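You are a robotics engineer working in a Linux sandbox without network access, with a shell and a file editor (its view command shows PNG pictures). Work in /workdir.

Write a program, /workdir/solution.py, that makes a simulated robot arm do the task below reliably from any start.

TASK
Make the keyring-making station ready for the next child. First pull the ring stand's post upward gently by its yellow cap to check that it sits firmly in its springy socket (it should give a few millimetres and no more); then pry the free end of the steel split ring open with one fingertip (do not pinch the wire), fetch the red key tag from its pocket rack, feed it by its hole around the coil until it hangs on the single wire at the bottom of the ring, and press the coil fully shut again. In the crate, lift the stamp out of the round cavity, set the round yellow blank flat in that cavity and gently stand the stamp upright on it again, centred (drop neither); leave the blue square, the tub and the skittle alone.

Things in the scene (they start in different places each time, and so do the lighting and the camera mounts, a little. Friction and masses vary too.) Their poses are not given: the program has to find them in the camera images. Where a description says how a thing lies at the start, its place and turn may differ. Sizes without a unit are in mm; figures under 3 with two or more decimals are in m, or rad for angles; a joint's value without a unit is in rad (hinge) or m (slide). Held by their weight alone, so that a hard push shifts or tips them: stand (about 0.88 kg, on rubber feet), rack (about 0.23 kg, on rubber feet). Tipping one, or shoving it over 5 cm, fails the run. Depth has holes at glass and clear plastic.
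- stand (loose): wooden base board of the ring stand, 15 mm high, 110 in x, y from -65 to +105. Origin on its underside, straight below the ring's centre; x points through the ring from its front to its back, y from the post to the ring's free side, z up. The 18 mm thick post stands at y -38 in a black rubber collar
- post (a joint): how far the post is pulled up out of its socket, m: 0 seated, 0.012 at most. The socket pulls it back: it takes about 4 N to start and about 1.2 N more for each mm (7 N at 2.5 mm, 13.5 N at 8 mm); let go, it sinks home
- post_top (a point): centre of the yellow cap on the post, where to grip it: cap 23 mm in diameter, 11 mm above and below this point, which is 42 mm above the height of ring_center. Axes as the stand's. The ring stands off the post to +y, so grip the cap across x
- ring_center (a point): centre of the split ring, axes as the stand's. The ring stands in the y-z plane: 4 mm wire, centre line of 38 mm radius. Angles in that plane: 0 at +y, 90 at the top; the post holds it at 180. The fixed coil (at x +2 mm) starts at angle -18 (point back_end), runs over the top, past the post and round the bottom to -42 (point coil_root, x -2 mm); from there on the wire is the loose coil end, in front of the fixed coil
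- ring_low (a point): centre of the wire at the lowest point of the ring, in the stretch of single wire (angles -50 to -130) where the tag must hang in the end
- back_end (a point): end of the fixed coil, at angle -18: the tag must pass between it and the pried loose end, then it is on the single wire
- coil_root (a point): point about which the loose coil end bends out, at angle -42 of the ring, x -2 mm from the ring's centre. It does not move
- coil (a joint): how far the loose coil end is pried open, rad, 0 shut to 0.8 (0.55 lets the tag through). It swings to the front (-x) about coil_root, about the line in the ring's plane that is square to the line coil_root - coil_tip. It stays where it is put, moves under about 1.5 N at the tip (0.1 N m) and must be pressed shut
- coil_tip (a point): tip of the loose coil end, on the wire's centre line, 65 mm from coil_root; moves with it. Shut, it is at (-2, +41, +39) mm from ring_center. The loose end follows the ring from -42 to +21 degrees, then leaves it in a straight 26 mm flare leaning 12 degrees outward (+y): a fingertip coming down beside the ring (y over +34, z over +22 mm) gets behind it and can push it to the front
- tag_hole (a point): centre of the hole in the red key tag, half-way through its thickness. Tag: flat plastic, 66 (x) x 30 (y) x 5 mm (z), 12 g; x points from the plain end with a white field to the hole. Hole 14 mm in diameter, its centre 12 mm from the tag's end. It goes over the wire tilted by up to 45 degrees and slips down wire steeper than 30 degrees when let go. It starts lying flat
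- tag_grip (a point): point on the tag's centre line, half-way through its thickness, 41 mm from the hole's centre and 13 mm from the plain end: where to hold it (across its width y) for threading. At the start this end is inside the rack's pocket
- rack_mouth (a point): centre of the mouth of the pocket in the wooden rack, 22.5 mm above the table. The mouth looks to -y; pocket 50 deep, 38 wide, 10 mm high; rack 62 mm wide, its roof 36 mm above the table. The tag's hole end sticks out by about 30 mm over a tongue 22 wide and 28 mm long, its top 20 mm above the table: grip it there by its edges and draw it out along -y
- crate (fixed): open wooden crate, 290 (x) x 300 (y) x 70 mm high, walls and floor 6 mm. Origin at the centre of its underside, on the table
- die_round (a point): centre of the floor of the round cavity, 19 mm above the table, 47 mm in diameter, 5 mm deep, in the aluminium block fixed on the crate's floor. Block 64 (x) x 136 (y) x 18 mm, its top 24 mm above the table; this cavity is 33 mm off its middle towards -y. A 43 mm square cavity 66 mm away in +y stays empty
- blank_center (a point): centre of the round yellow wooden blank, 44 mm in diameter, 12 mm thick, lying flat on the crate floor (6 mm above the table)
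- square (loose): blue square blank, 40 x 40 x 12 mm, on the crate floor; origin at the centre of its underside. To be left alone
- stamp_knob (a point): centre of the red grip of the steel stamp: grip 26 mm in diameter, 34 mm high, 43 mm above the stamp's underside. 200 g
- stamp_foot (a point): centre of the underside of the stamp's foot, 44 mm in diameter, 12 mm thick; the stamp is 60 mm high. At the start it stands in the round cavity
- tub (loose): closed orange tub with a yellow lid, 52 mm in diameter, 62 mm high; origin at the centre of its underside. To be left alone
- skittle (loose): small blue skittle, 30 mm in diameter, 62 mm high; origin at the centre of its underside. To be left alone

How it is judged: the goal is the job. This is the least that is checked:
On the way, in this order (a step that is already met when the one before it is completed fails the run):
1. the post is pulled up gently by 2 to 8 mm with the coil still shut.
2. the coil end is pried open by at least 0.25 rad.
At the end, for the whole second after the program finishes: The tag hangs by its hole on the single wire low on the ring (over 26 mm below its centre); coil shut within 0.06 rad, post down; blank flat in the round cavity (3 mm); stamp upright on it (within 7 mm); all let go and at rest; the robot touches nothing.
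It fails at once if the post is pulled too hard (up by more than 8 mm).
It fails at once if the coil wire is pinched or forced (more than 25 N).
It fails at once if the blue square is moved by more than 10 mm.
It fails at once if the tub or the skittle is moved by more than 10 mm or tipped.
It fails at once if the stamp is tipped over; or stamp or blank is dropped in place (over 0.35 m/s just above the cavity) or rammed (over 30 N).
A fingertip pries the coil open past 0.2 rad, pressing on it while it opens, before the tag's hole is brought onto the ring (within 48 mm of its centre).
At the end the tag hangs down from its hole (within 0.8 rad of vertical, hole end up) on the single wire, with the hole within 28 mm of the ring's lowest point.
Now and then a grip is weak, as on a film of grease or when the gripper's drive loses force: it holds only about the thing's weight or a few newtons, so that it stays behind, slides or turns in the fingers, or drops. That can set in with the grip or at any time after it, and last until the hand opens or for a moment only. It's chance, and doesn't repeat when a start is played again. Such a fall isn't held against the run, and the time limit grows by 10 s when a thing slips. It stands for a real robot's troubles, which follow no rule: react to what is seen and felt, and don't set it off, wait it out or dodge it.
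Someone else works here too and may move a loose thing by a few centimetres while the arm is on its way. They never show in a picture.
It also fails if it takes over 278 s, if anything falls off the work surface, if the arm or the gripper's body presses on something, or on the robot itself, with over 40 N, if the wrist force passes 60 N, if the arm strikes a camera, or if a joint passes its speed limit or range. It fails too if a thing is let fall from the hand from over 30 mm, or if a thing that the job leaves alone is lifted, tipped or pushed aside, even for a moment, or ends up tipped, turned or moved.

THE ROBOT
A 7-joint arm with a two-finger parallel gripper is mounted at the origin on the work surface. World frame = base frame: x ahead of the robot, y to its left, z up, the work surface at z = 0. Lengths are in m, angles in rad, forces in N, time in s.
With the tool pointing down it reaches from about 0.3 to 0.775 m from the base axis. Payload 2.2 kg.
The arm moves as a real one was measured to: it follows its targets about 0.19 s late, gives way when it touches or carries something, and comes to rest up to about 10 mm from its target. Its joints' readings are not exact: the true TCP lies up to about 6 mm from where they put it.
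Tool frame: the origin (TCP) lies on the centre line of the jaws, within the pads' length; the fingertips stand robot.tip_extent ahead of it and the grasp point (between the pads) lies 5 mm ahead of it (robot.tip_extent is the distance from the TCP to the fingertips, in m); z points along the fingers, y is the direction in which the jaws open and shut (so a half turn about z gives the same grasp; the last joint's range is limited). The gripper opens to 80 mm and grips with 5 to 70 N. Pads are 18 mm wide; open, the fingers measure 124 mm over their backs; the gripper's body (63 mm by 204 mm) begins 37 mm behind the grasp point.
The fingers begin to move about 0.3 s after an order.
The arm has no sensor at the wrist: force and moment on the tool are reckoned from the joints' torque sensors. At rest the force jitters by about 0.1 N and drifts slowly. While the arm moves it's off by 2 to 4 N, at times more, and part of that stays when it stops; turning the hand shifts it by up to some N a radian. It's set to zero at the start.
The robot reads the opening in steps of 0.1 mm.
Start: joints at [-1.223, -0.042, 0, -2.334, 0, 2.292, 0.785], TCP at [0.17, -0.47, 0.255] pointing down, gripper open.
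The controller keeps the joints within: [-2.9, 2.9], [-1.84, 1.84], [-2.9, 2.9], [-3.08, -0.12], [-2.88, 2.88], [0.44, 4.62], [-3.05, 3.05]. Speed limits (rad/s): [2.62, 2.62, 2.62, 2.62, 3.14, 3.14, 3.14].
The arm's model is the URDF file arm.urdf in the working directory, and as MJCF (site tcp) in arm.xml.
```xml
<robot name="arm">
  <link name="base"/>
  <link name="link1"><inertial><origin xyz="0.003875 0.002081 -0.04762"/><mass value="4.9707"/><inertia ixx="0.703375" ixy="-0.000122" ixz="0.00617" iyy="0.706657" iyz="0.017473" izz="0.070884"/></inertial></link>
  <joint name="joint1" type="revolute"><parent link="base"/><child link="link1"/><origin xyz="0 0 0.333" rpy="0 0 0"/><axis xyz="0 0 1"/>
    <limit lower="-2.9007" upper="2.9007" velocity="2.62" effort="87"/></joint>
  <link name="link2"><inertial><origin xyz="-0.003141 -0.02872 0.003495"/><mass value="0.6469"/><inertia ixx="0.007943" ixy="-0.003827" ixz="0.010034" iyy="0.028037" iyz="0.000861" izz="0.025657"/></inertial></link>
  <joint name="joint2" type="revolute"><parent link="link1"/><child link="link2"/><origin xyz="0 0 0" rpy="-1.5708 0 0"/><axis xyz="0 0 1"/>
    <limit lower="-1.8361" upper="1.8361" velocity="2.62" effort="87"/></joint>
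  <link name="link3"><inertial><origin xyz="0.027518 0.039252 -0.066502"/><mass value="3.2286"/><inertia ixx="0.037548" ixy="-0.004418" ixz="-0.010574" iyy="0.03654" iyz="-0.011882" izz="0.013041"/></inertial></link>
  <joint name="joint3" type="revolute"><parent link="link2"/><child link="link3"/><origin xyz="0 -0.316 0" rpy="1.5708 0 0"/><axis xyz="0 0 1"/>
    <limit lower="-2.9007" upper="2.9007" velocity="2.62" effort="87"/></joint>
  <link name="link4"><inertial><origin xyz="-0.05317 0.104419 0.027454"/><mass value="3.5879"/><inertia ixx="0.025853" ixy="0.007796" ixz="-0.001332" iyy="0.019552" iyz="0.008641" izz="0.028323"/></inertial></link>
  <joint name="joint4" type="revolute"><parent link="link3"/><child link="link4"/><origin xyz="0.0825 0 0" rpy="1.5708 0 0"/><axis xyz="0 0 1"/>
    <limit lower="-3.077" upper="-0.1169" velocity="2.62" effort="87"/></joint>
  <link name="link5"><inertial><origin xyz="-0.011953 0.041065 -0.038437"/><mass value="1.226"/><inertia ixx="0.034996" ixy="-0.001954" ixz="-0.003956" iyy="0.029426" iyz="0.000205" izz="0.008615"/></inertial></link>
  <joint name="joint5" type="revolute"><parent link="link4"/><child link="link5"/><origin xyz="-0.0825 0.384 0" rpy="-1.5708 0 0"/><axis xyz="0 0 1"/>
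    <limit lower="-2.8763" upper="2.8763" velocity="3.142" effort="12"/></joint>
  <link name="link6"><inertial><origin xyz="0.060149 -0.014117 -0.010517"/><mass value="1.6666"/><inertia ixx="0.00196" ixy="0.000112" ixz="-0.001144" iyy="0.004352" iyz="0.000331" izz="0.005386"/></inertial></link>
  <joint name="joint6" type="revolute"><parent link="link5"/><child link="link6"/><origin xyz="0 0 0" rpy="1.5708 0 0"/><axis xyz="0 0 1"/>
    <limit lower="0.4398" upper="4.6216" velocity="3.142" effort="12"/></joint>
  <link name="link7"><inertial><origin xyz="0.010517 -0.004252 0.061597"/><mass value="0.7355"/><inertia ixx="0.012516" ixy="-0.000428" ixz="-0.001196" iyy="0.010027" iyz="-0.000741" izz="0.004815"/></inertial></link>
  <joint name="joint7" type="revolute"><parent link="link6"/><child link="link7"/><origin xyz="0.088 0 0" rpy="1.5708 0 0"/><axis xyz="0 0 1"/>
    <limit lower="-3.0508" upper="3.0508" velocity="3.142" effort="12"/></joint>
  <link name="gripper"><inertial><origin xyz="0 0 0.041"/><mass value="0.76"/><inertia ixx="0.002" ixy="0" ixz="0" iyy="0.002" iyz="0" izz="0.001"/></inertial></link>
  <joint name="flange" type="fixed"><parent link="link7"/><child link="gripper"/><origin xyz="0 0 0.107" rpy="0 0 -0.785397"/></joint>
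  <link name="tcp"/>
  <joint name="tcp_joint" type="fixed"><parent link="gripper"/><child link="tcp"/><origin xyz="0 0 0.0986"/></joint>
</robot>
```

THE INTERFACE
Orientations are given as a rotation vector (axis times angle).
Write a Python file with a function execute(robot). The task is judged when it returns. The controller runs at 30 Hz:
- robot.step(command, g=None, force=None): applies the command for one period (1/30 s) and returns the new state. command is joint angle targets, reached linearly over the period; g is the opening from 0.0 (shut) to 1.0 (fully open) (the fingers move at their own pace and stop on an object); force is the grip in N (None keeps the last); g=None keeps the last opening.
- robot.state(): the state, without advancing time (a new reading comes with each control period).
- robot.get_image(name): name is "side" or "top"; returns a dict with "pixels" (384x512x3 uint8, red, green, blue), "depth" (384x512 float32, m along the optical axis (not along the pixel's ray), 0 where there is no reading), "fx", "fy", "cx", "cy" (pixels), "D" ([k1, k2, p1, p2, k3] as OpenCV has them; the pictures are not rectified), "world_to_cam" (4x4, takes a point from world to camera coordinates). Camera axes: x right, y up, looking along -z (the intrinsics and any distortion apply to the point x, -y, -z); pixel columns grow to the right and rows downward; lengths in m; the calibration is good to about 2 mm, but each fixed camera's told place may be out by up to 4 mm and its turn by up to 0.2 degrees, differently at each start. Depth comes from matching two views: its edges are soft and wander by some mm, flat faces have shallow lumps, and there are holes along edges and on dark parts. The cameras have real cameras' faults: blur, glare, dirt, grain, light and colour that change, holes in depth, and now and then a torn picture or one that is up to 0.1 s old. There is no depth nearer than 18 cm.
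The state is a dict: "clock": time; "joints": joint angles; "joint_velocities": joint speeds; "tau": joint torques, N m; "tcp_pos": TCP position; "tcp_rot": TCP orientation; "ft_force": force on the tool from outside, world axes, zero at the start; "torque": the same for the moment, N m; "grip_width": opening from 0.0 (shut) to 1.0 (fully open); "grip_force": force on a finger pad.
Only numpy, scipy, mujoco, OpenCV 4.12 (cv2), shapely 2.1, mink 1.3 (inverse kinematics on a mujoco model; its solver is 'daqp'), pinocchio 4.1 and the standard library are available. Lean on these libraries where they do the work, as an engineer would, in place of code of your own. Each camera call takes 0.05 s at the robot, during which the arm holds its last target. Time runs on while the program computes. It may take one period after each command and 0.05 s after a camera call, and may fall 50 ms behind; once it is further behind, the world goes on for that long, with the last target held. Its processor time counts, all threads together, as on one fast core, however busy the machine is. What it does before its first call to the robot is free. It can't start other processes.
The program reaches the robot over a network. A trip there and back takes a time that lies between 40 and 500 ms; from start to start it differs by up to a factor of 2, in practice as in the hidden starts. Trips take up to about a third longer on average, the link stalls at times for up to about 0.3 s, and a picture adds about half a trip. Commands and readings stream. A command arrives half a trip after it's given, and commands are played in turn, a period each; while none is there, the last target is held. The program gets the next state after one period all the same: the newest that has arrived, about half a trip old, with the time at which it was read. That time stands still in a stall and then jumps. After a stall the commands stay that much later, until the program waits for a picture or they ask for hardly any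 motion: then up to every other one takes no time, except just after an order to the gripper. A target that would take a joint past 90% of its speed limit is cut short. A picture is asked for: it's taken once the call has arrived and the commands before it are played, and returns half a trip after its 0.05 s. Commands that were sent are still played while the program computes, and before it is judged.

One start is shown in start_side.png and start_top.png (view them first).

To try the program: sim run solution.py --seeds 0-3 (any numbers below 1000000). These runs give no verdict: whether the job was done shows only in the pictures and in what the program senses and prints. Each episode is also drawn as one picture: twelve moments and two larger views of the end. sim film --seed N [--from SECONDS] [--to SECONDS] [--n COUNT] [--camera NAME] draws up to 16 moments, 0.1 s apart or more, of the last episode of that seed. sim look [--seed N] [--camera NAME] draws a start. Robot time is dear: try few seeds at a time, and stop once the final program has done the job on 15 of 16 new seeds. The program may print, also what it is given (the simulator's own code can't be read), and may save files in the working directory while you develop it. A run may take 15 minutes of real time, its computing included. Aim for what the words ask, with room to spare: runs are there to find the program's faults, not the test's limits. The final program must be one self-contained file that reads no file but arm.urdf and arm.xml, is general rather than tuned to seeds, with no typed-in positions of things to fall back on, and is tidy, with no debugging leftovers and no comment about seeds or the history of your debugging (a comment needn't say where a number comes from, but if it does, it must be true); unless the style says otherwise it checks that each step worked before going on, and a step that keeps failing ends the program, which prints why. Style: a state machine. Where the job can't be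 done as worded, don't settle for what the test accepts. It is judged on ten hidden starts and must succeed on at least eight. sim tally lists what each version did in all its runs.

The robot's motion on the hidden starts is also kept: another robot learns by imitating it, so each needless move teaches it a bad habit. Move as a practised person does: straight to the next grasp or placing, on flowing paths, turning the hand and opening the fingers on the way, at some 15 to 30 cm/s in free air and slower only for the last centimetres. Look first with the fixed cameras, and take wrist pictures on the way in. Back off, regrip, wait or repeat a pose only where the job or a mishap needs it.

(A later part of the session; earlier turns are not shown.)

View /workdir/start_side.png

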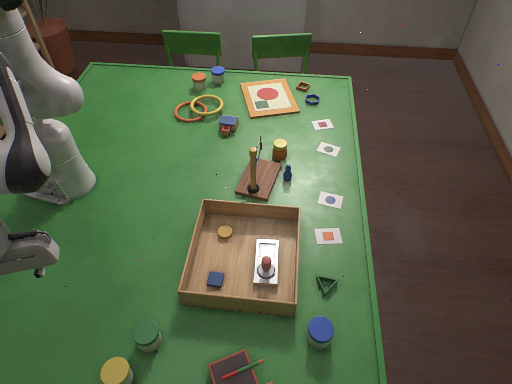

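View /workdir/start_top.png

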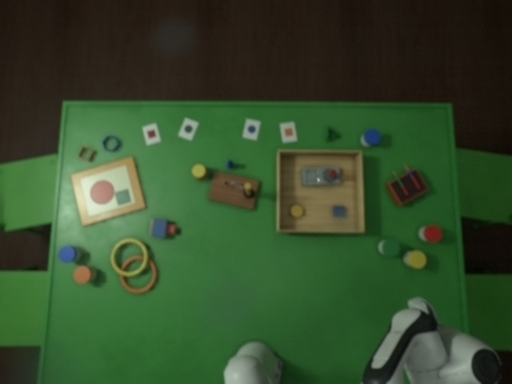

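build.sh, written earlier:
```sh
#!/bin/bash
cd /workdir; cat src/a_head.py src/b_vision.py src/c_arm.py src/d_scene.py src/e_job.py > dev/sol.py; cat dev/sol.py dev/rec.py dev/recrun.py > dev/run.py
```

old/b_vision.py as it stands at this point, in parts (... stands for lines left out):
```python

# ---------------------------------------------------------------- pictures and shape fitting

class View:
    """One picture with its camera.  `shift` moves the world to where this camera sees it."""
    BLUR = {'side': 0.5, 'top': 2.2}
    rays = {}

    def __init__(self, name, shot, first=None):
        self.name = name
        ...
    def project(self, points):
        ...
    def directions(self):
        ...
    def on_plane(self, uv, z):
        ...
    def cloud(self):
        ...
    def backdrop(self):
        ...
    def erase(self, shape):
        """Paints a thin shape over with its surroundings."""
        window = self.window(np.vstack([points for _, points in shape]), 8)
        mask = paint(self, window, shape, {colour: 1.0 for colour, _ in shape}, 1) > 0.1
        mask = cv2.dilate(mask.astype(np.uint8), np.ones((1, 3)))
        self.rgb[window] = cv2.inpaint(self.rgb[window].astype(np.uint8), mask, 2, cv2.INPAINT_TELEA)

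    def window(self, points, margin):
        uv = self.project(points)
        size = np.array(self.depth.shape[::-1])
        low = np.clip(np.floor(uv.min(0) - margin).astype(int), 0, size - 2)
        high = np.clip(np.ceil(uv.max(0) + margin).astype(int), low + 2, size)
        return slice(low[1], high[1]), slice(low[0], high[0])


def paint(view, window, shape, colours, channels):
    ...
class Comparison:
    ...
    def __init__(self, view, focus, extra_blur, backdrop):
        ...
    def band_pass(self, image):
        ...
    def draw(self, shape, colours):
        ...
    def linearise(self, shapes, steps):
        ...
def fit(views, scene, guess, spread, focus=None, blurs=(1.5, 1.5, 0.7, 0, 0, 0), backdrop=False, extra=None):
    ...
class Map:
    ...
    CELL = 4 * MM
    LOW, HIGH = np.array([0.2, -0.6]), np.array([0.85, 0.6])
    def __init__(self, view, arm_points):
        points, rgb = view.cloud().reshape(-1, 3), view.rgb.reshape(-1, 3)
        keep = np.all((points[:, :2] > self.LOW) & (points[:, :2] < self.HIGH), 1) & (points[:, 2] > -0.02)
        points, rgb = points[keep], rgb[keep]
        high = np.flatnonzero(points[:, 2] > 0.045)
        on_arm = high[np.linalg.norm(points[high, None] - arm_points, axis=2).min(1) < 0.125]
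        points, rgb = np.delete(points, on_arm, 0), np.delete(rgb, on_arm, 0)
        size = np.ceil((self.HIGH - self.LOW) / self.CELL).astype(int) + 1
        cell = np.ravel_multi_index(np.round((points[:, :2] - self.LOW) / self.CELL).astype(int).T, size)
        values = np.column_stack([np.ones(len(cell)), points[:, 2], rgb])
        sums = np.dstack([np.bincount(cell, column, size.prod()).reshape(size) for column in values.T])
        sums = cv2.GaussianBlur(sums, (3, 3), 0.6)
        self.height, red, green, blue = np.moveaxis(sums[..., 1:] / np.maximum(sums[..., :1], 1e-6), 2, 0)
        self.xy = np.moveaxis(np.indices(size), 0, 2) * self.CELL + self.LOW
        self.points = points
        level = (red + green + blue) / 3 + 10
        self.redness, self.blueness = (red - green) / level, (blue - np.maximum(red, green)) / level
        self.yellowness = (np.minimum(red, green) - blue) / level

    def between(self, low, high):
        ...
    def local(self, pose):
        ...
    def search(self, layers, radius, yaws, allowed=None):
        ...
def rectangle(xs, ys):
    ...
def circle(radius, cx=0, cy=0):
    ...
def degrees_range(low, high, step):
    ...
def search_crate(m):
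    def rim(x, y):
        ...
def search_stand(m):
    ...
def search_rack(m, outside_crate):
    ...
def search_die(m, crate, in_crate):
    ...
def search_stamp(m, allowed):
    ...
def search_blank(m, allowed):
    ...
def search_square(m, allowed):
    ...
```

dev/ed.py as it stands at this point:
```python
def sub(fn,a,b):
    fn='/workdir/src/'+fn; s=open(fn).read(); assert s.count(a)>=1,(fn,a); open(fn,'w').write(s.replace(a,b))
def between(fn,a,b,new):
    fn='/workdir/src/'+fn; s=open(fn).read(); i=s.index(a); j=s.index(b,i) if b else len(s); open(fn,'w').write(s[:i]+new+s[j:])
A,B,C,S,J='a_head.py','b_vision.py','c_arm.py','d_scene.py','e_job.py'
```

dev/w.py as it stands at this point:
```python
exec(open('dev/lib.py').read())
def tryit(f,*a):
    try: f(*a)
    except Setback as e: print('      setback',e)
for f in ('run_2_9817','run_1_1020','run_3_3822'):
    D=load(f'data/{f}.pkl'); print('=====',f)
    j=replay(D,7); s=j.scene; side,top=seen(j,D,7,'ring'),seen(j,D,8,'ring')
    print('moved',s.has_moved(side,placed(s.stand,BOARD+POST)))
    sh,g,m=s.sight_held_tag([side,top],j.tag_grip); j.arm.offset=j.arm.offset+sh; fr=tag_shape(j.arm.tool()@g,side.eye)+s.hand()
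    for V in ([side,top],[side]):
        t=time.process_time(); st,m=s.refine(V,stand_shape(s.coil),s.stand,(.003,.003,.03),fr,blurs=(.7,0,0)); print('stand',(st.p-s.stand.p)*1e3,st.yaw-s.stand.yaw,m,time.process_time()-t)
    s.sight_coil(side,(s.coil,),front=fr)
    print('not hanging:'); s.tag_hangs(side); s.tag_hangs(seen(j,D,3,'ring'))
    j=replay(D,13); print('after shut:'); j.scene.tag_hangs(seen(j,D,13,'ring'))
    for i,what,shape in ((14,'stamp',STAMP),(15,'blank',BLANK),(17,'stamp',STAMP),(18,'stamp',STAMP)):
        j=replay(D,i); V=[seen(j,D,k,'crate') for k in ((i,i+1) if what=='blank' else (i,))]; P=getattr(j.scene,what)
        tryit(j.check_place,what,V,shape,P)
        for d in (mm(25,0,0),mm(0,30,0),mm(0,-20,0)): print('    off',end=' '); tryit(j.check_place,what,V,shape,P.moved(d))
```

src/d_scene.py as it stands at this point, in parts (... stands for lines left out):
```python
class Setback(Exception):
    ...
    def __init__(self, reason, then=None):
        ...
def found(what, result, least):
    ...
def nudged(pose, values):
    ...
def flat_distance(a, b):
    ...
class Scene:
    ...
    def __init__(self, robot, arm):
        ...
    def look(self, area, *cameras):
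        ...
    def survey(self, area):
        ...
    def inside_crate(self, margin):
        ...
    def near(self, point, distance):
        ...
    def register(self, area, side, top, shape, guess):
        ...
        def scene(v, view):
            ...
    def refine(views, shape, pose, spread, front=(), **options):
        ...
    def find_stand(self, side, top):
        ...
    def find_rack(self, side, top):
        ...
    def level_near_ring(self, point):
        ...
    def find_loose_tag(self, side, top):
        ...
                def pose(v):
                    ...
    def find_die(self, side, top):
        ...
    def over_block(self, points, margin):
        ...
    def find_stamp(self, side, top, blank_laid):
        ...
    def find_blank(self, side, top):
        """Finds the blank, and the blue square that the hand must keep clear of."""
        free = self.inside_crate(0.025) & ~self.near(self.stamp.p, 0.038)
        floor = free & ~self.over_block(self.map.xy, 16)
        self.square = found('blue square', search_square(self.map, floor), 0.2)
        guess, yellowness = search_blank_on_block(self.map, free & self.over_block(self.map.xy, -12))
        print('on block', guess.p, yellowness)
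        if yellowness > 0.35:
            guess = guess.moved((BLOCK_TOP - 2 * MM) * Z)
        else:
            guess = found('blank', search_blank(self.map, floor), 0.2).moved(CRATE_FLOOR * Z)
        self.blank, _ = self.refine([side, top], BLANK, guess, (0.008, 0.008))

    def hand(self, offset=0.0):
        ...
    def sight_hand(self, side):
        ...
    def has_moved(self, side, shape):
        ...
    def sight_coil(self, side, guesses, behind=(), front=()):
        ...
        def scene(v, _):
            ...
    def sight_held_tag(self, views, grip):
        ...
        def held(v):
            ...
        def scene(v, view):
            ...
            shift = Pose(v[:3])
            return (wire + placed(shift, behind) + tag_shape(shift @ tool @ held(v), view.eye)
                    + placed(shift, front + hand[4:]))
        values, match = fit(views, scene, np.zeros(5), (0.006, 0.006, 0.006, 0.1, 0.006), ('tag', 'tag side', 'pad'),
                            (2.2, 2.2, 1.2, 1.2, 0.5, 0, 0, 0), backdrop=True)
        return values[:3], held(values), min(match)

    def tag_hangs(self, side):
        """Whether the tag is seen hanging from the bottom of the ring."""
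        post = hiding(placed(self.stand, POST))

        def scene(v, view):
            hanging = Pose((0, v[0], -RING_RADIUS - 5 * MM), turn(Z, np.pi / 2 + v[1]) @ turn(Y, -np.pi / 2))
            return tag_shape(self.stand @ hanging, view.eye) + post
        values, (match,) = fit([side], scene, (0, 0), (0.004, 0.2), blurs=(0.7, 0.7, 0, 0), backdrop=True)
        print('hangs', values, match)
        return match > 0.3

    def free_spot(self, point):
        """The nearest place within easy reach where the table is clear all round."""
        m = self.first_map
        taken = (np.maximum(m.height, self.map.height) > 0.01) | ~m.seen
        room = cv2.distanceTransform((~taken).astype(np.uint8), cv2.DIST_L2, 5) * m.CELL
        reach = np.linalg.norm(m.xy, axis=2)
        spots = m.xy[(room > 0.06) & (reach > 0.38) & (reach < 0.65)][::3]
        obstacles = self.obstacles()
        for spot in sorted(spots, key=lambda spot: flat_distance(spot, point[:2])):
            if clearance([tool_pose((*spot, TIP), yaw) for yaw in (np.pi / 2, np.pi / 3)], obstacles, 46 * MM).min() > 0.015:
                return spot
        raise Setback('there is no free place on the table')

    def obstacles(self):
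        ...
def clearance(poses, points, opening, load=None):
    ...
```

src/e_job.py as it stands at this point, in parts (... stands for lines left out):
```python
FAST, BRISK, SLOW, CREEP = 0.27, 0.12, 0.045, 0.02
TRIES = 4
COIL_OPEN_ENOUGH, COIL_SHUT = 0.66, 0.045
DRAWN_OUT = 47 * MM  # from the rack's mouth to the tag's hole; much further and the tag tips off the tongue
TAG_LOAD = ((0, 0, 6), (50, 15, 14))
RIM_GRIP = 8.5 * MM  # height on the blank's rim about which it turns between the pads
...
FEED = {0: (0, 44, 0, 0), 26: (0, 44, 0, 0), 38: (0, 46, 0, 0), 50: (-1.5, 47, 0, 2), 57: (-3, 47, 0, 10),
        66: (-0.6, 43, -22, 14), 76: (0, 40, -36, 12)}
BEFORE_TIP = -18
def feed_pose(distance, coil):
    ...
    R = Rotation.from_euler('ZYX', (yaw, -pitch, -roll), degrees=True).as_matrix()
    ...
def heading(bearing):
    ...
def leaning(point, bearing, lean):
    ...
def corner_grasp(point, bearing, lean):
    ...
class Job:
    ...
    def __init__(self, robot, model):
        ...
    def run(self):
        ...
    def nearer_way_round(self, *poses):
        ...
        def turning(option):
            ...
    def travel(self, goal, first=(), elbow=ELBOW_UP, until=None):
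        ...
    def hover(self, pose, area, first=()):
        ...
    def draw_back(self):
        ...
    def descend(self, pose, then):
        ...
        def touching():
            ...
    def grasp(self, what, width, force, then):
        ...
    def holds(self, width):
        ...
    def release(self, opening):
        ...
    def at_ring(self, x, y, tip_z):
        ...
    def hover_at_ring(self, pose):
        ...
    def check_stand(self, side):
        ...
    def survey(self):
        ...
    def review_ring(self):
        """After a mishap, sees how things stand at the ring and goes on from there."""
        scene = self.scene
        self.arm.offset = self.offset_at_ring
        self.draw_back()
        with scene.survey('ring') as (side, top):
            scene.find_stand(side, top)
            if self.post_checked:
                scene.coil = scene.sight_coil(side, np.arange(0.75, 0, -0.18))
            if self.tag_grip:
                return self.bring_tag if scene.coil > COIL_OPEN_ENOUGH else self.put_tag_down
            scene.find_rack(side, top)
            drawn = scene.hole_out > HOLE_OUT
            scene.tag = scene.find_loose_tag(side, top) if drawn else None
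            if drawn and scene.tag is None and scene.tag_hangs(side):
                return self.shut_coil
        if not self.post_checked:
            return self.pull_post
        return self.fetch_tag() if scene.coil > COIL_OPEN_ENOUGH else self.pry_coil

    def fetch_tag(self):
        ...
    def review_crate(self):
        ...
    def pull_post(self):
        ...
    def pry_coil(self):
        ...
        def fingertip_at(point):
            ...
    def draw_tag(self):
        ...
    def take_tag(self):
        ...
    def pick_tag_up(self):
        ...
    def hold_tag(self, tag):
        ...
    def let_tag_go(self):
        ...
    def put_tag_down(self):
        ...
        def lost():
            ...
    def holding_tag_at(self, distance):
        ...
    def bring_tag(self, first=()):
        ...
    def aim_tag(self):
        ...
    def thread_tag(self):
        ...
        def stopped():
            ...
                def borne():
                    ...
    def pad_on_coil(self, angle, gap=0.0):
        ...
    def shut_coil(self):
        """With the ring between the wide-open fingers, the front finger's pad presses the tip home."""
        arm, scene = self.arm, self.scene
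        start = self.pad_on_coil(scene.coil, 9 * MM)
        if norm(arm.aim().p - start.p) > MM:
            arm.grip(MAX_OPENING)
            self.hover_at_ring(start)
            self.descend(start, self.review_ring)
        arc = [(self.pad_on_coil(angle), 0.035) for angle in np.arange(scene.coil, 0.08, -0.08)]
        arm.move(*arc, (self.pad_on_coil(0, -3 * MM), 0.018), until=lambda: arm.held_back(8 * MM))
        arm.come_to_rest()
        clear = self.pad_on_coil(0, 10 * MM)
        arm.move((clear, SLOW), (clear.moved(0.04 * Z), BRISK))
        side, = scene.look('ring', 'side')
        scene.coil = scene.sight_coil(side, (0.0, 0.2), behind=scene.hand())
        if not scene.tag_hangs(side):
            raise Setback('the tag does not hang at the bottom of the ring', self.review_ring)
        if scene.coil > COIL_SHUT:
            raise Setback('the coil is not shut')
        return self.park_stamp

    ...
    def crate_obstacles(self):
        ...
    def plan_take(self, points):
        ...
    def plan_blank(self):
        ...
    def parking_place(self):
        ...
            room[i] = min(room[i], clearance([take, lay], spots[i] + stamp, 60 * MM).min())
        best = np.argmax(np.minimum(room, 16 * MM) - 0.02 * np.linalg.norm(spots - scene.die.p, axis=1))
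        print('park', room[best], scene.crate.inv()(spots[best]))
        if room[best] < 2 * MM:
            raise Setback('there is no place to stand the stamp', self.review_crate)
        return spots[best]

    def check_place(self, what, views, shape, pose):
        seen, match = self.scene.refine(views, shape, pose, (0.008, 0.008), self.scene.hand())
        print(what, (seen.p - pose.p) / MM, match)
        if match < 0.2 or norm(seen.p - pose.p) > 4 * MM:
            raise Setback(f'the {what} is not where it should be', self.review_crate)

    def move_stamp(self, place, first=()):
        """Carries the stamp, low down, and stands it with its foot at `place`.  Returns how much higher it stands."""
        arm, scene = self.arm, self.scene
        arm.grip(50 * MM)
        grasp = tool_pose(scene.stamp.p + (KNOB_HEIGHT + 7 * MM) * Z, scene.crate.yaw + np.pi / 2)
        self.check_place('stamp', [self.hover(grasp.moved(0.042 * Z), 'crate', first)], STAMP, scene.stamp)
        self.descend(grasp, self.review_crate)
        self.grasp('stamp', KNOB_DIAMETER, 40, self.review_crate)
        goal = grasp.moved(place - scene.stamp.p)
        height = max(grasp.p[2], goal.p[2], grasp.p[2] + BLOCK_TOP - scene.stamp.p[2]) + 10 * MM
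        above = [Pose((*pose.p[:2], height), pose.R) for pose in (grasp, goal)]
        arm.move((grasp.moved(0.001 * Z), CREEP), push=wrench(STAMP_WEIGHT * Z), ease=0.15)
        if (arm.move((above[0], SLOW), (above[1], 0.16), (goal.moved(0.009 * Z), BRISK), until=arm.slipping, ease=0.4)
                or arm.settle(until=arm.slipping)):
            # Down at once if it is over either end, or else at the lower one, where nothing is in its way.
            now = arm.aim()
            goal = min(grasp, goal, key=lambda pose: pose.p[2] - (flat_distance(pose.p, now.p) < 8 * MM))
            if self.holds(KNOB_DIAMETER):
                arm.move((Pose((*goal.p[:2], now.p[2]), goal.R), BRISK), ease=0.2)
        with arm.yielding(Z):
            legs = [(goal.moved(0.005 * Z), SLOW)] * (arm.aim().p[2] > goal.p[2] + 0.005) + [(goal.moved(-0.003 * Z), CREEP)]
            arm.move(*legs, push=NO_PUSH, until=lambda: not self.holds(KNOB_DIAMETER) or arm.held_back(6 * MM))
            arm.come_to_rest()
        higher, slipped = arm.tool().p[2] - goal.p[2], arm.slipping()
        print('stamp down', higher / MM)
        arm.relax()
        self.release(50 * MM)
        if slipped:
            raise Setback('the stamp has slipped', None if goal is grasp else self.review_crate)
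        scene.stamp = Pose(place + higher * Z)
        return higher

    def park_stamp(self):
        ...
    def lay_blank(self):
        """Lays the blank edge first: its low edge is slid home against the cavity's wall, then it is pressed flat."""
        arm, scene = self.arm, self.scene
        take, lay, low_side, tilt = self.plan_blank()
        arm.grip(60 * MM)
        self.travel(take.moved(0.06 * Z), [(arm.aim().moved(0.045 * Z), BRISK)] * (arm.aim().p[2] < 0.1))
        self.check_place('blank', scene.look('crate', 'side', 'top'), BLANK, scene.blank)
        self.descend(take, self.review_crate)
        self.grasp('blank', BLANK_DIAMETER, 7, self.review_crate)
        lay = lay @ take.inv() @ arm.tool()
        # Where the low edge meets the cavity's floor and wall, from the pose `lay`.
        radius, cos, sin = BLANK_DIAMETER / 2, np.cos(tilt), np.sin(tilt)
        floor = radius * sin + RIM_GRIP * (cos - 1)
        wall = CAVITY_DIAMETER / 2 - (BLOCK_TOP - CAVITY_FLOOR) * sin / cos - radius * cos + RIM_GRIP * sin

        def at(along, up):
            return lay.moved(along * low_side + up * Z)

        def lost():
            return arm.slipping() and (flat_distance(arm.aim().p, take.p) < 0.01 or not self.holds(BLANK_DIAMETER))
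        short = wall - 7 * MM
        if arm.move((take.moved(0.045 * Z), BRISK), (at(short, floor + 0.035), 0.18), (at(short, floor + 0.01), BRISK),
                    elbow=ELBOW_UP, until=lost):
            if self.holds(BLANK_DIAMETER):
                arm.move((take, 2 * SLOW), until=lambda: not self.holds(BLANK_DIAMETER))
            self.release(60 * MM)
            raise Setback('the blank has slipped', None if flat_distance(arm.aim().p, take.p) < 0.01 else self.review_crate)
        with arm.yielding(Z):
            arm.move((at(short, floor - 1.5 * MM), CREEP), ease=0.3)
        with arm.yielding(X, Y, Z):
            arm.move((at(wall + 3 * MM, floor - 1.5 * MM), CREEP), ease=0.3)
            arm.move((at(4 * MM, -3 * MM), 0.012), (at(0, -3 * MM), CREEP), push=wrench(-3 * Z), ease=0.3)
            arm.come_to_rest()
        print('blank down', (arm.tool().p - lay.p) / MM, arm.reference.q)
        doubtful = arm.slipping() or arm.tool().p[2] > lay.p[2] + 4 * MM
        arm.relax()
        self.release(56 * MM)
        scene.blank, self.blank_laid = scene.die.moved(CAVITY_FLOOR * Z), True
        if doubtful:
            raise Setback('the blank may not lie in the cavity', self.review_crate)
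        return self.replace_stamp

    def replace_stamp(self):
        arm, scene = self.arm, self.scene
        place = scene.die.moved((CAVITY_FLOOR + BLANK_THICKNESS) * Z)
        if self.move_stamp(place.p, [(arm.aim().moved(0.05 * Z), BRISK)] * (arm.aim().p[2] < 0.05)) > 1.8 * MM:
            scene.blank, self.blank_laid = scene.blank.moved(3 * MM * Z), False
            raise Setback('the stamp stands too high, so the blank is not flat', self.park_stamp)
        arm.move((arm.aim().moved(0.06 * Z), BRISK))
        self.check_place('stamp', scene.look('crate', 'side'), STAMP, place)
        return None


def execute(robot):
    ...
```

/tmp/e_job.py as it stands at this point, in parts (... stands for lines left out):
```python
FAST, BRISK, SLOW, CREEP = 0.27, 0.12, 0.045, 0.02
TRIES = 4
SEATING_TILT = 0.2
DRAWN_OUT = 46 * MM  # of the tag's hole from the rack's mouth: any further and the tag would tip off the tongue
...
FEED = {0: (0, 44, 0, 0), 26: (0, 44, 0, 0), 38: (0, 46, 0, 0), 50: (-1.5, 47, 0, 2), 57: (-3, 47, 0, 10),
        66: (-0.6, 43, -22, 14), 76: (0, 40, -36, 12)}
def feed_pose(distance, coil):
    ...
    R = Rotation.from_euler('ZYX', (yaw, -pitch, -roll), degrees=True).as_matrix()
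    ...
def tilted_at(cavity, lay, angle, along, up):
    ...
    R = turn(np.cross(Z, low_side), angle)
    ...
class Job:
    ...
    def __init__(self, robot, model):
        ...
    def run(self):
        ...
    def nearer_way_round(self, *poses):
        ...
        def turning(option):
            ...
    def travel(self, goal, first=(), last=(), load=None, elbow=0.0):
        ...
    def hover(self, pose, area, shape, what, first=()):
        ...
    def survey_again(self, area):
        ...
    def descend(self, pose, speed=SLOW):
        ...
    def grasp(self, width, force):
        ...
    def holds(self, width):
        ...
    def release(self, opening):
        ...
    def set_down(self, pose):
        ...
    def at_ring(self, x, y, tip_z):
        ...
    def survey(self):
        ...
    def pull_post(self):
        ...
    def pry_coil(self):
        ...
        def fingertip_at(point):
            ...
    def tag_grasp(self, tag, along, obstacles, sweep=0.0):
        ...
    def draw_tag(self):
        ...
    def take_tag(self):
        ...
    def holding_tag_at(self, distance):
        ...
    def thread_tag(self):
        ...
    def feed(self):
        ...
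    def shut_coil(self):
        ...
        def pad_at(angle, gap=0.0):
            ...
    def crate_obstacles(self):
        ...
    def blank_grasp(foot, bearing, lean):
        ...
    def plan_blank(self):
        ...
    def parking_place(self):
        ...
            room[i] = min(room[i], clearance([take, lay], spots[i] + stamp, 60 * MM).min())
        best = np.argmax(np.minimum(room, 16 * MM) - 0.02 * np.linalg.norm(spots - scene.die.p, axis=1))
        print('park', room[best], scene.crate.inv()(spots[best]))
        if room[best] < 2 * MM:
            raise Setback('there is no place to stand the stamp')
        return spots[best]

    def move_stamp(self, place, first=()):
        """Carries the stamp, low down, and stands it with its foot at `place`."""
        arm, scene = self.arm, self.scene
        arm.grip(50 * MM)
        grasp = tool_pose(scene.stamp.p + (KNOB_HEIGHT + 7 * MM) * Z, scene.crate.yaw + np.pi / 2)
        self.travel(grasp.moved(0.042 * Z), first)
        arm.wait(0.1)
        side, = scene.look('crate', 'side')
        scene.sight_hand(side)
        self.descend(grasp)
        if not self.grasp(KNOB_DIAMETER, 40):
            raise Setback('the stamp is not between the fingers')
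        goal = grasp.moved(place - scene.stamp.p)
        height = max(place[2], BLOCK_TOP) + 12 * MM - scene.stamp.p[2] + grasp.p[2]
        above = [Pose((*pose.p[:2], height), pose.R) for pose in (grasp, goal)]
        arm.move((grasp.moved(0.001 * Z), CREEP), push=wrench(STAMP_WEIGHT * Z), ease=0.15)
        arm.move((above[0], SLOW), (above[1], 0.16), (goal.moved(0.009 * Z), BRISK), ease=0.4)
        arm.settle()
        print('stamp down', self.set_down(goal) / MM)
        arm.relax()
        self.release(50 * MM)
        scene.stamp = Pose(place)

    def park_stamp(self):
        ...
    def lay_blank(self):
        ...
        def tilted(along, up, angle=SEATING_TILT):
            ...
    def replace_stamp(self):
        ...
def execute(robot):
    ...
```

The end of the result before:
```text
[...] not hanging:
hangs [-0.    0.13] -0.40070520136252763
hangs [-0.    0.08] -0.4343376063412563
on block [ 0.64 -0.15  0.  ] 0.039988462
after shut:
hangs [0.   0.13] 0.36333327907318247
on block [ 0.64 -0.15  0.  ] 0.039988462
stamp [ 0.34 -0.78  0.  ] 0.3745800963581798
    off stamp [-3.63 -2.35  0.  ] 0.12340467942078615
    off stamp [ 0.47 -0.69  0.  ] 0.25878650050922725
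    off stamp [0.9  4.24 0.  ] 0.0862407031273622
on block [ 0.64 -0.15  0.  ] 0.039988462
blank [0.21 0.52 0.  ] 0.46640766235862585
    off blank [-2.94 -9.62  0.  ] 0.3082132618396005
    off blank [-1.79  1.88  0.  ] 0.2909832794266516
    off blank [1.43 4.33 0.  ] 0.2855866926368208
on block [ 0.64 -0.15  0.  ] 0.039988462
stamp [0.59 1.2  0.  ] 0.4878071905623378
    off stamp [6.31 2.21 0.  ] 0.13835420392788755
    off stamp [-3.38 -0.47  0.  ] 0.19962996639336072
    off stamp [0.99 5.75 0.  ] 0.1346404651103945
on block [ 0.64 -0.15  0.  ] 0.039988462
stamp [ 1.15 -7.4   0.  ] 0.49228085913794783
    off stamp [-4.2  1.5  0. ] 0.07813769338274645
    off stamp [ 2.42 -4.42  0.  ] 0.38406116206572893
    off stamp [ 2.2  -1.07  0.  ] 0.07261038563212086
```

```bash
cd /workdir; export OMP_NUM_THREADS=1 OPENBLAS_NUM_THREADS=1; python - <<'E'
exec(open('dev/ed.py').read())
sub(B,"    def window(self, points, margin):",'''    def tints(self, shape, *names):
        """Redness, yellowness and blueness of the pixels that show the named parts of a shape."""
        window = self.window(np.vstack([points for colour, points in shape if colour in names]), 1)
        cover = paint(self, window, shape, {colour: float(colour in names) for colour, _ in shape}, 1)
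        return tints(self.rgb[window][cover[..., 0] > 0.8])

    def window(self, points, margin):''')
sub(B,"class View:",'''def tints(rgb):
    """Redness, yellowness and blueness of colours, whatever their brightness."""
    red, green, blue = np.moveaxis(rgb, -1, 0)
    level = (red + green + blue) / 3 + 10
    return (red - green) / level, (np.minimum(red, green) - blue) / level, (blue - np.maximum(red, green)) / level


class View:''')
between(B,"        self.height, red, green, blue =","    def between",'''        means = sums[..., 1:] / np.maximum(sums[..., :1], 1e-6)
        self.height, (self.redness, self.yellowness, self.blueness) = means[..., 0], tints(means[..., 1:])
        self.xy = np.moveaxis(np.indices(size), 0, 2) * self.CELL + self.LOW
        self.points, self.seen = points, sums[..., 0] > 0.2

''')
E
dev/build.sh; cat > dev/w.py <<'E'
exec(open('dev/lib.py').read())
q=lambda a:np.percentile(a,[10,50,90]) if len(a) else 'none'
for ims in starts():
    s=scene_of(ims)
    for n,v in s.first.items():
        v.shift=s.shifts['crate']*(n=='side')
        print(n,'knob',q(v.tints(placed(s.stamp,STAMP),'knob side','knob')[0]),'floor r',q(v.tints(placed(s.blank.moved(mm(0,0,0)+.05*(s.crate.p-s.blank.p)/norm(s.crate.p-s.blank.p)),BLANK),'blank')[0]),'blank',q(v.tints(placed(s.blank,BLANK),'blank')[1]),'floor y',q(v.tints(placed(s.blank.moved(.05*(s.crate.p-s.blank.p)/norm(s.crate.p-s.blank.p)),BLANK),'blank')[1]))
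T=[]
for f,I in (('run_0_9817',(3,7)),('run_2_9817',(3,13)),('run_1_1020',(3,13)),('run_3_3822',(3,13))):
    D=load(f'data/{f}.pkl')
    for i in I:
        j=replay(D,i); s=j.scene; v=seen(j,D,i,'ring'); sh=tag_shape(s.stand@Pose((0,0,-RING_RADIUS-5*MM),turn(Z,np.pi/2)@turn(Y,-np.pi/2)),v.eye)+hiding(placed(s.stand,POST))
        r=v.tints(sh,'tag')[0]; print(f,i,len(r),q(r)); T.append(overlay(v,sh,s.stand.p-.05*Z,26,9))
sheet(T)
E
python dev/w.py | grep -v "on block"
```

View /workdir/dev/all.png

```text
side knob [0.07 0.41 0.48] floor r [0.16 0.17 0.2 ] blank [0.45 0.46 0.49] floor y [0.19 0.2  0.21]
top knob [0.11 0.23 0.42] floor r [0.13 0.13 0.13] blank [0.39 0.44 0.5 ] floor y [0.2  0.21 0.22]
side knob [0.12 0.6  0.72] floor r [0.17 0.22 0.24] blank [0.4  0.41 0.42] floor y [0.22 0.23 0.23]
top knob [0.22 0.39 0.58] floor r [0.16 0.17 0.19] blank [0.46 0.49 0.54] floor y [0.3  0.32 0.35]
side knob [0.25 0.4  0.51] floor r [0.23 0.29 0.34] blank [0.37 0.42 0.5 ] floor y [0.21 0.26 0.32]
top knob [0.21 0.38 0.55] floor r [0.15 0.16 0.17] blank [0.43 0.48 0.52] floor y [0.27 0.28 0.31]
side knob [0.16 0.54 0.72] floor r [0.13 0.15 0.18] blank [0.5  0.51 0.52] floor y [0.26 0.27 0.27]
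top knob [0.07 0.19 0.39] floor r [0.11 0.12 0.13] blank [0.43 0.46 0.54] floor y [0.24 0.25 0.27]
side knob [0.23 0.61 0.72] floor r [0.24 0.26 0.28] blank [0.4  0.43 0.46] floor y [0.28 0.29 0.31]
top knob [0.15 0.29 0.5 ] floor r [0.11 0.12 0.14] blank [0.39 0.42 0.48] floor y [0.23 0.24 0.26]
side knob [0.16 0.54 0.63] floor r [0.03 0.06 0.1 ] blank [0.41 0.44 0.47] floor y [0.15 0.18 0.22]
top knob [0.07 0.19 0.33] floor r [0.05 0.06 0.07] blank [0.36 0.42 0.49] floor y [0.15 0.16 0.17]
run_0_9817 3 34 [0.08 0.22 0.26]
run_0_9817 7 34 [0.27 0.73 1.  ]
run_2_9817 3 34 [0.08 0.21 0.26]
run_2_9817 13 34 [0.08 0.22 0.26]
run_1_1020 3 23 [0.32 0.33 0.34]
run_1_1020 13 23 [0.37 0.63 0.9 ]
run_3_3822 3 27 [0.27 0.28 0.31]
run_3_3822 13 27 [0.35 0.82 0.93]
```

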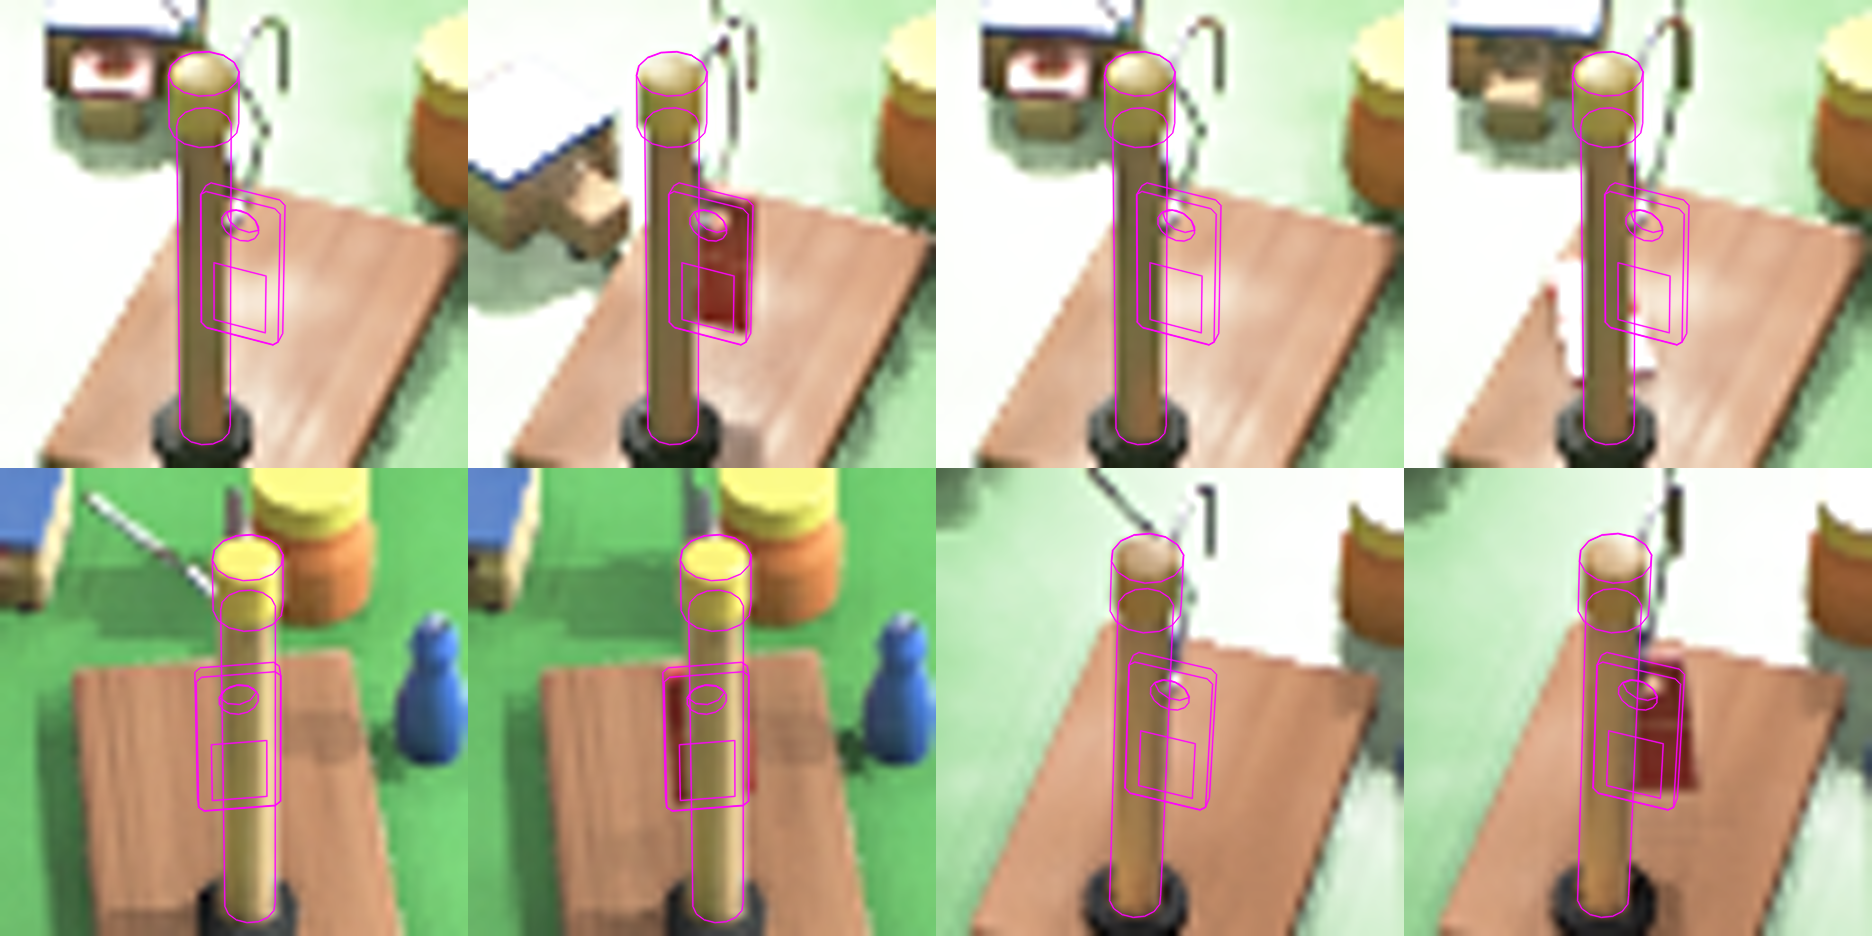

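```bash
cd /workdir; export OMP_NUM_THREADS=1 OPENBLAS_NUM_THREADS=1; python - <<'E'
exec(open('dev/ed.py').read())
between(B,"    def tints(self, shape","    def window",'''    def contrast(self, shape, names, tint):
        """How much more of a tint the shape's named parts show than their surroundings; NaN if they are hidden."""
        window = self.window(np.vstack([points for colour, points in shape if colour in names]), 7)
        cover = paint(self, window, shape, {colour: float(colour in names) for colour, _ in shape}, 1)[..., 0]
        distance = cv2.distanceTransform((cover < 0.2).astype(np.uint8), cv2.DIST_L2, 3)
        values = tints(self.rgb[window])[tint]
        inside, around = values[cover > 0.7], values[(distance > 3) & (distance < 7)]
        return np.percentile(inside, 75) - np.percentile(around, 75) if len(inside) > 12 else np.nan

''')
sub(B,"def tints(rgb):","RED, YELLOW = 0, 1\n\n\ndef tints(rgb):")
between(S,"    def tag_hangs","    def free_spot",'''    def tag_missing_from_ring(self, side):
        """Whether the place below the ring can be seen and the tag does not hang there."""
        hanging = self.stand @ Pose(-(RING_RADIUS + 5 * MM) * Z, turn(Z, np.pi / 2) @ turn(Y, -np.pi / 2))
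        contrast = side.contrast(tag_shape(hanging, side.eye) + placed(self.stand, POST), ('tag', 'field'), RED)
        print('hangs', contrast)
        return contrast < 0.12

    def is_at(self, views, shape, pose, part, tint):
        """Whether a thing is where it is thought to be; `part` of it has the `tint` that tells it apart."""
        hand = self.hand()
        seen, _ = self.refine(views, shape, pose, (0.008, 0.008), hand)
        contrasts = [view.contrast(placed(seen, shape) + hand, (part,), tint) for view in views]
        print(part, (seen.p - pose.p) / MM, np.round(contrasts, 2))
        return norm(seen.p - pose.p) < 4 * MM and (np.isnan(contrasts).all() or np.nanmax(contrasts) > 0.06)

    def stamp_is_at(self, views, pose):
        return self.is_at(views, STAMP, pose, 'knob side', RED)

''')
sub(J,"if drawn and scene.tag is None and scene.tag_hangs(side):","if drawn and scene.tag is None and not scene.tag_missing_from_ring(side):")
sub(J,"if not scene.tag_hangs(side):","if scene.tag_missing_from_ring(side):")
between(J,"    def check_place","    def move_stamp","")
sub(J,"        self.check_place('stamp', [self.hover(grasp.moved(0.042 * Z), 'crate', first)], STAMP, scene.stamp)\n","        if not scene.stamp_is_at([self.hover(grasp.moved(0.042 * Z), 'crate', first)], scene.stamp):\n            raise Setback('the stamp has been moved', self.review_crate)\n")
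sub(J,"        self.check_place('blank', scene.look('crate', 'side', 'top'), BLANK, scene.blank)\n","        if not scene.is_at(scene.look('crate', 'side', 'top'), BLANK, scene.blank, 'blank', YELLOW):\n            raise Setback('the blank has been moved', self.review_crate)\n")
sub(J,"        self.check_place('stamp', scene.look('crate', 'side'), STAMP, place)\n","        if not scene.stamp_is_at(scene.look('crate', 'side'), place):\n            raise Setback('the stamp does not stand centred on the blank', self.review_crate)\n")
sub(S,"        print('on block', guess.p, yellowness)\n        if yellowness > 0.35:","        if yellowness > 0.25:")
E
dev/build.sh; cat > dev/w.py <<'E'
exec(open('dev/lib.py').read())
for f in ('run_2_9817','run_1_1020','run_3_3822'):
    D=load(f'data/{f}.pkl'); print('=====',f)
    for i in (3,13): j=replay(D,i); j.scene.tag_missing_from_ring(seen(j,D,i,'ring'))
    for i,what,shape,part,t in ((14,'stamp',STAMP,'knob side',RED),(15,'blank',BLANK,'blank',YELLOW),(17,'stamp',STAMP,'knob side',RED),(18,'stamp',STAMP,'knob side',RED)):
        j=replay(D,i); V=[seen(j,D,k,'crate') for k in ((i,i+1) if what=='blank' else (i,))]; P=getattr(j.scene,what)
        for d in (0,mm(25,0,0),mm(0,30,0),mm(0,-20,0)): print('TRUE ' if d is 0 else '   off',end=' '); r=j.scene.is_at(V,shape,P.moved(d),part,t); print('          ->',r) if r!=(d is 0) else 0
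D=load('data/run_2_9817.pkl'); j=replay(D,19); s=j.scene; side,top=seen(j,D,19,'ring'),seen(j,D,20,'ring'); s.map=Map(top,j.arm.skeleton()); tag=s.find_loose_tag(side,top)
T=[overlay(v,sh,s.stand.p-.1*Z,30,7) for v in (side,top) for sh in ([],tag_shape(tag,v.eye) if tag else [])]; sheet(T)
E
python dev/w.py 2>/dev/null
```

View /workdir/dev/all.png

```text
===== run_2_9817
hangs 0.024887368
hangs 0.014785185
TRUE  knob side [ 0.22 -0.64  0.  ] [0.42]
   off knob side [-0.19 -2.57  0.  ] [-0.21]
   off knob side [-2.98 -0.53  0.  ] [0.24]
          -> True
   off knob side [3.74 4.88 0.  ] [0.01]
TRUE  blank [0.24 0.52 0.  ] [0.29 0.21]
   off blank [-23.27  -1.37   0.  ] [0.29 0.21]
   off blank [-4.12  1.81  0.  ] [0.01  nan]
   off blank [ 0.95 16.25  0.  ] [0.29 0.21]
TRUE  knob side [0.28 1.02 0.  ] [0.43]
   off knob side [-2.75  2.94  0.  ] [-0.04]
   off knob side [-2.29 -9.11  0.  ] [0.34]
   off knob side [2.58 2.94 0.  ] [-0.05]
TRUE  knob side [-1.42  0.4   0.  ] [0.35]
   off knob side [-1.67 -0.09  0.  ] [-0.21]
   off knob side [-5.06 -6.19  0.  ] [0.3]
   off knob side [2.   3.66 0.  ] [-0.15]
===== run_1_1020
hangs 0.011228085
hangs 0.53557456
TRUE  knob side [-0.12 -1.81  0.  ] [0.42]
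   off knob side [-0.55 -1.66  0.  ] [-0.19]
   off knob side [-3.51 -8.06  0.  ] [0.63]
   off knob side [2.14 9.05 0.  ] [0.32]
TRUE  blank [0.32 0.93 0.  ] [ 0.26 -0.14]
   off blank [ 0.23 -8.74  0.  ] [0.19  nan]
   off blank [ 3.87 -8.01  0.  ] [0.13  nan]
   off blank [0.55 3.24 0.  ] [ 0.25 -0.25]
          -> True
TRUE  knob side [-2.42 -0.91  0.  ] [0.48]
   off knob side [-1.54 -1.82  0.  ] [-0.01]
   off knob side [2.3 4.7 0. ] [0.03]
   off knob side [ 3.8  -1.33  0.  ] [-0.18]
TRUE  knob side [-0.7  -0.77  0.  ] [0.52]
   off knob side [-0.13 -1.16  0.  ] [-0.2]
   off knob side [-3.74 -7.75  0.  ] [0.55]
   off knob side [3.14 2.37 0.  ] [-0.06]
===== run_3_3822
hangs -0.039130867
hangs 0.60462314
TRUE  knob side [ 0.34 -0.78  0.  ] [0.64]
   off knob side [-3.63 -2.35  0.  ] [-0.17]
   off knob side [ 0.47 -0.69  0.  ] [0.45]
          -> True
   off knob side [0.9  4.24 0.  ] [0.01]
TRUE  blank [0.21 0.52 0.  ] [ 0.19 -0.06]
   off blank [-2.94 -9.62  0.  ] [ 0.16 -0.13]
   off blank [-1.79  1.88  0.  ] [0.01  nan]
   off blank [1.43 4.33 0.  ] [ 0.19 -0.02]
TRUE  knob side [0.59 1.2  0.  ] [0.53]
   off knob side [6.31 2.21 0.  ] [-0.08]
   off knob side [-3.38 -0.47  0.  ] [0.37]
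          -> True
   off knob side [0.99 5.75 0.  ] [-0.21]
TRUE  knob side [ 1.15 -7.4   0.  ] [0.02]
          -> False
   off knob side [-4.2  1.5  0. ] [-0.13]
   off knob side [ 2.42 -4.42  0.  ] [-0.08]
   off knob side [ 2.2  -1.07  0.  ] [0.2]
          -> True
loose tag [0.56 0.15 0.  ] 0.6981317007977318 0.19870809
    [np.float64(0.10472687087336785), np.float64(0.1897910123460278)] [0.58 0.17 0.02] 0.6705298309884774
    [np.float64(0.13384006296512097), np.float64(0.13833065891798857)] [0.54 0.14 0.02] -2.3603856427695806
```

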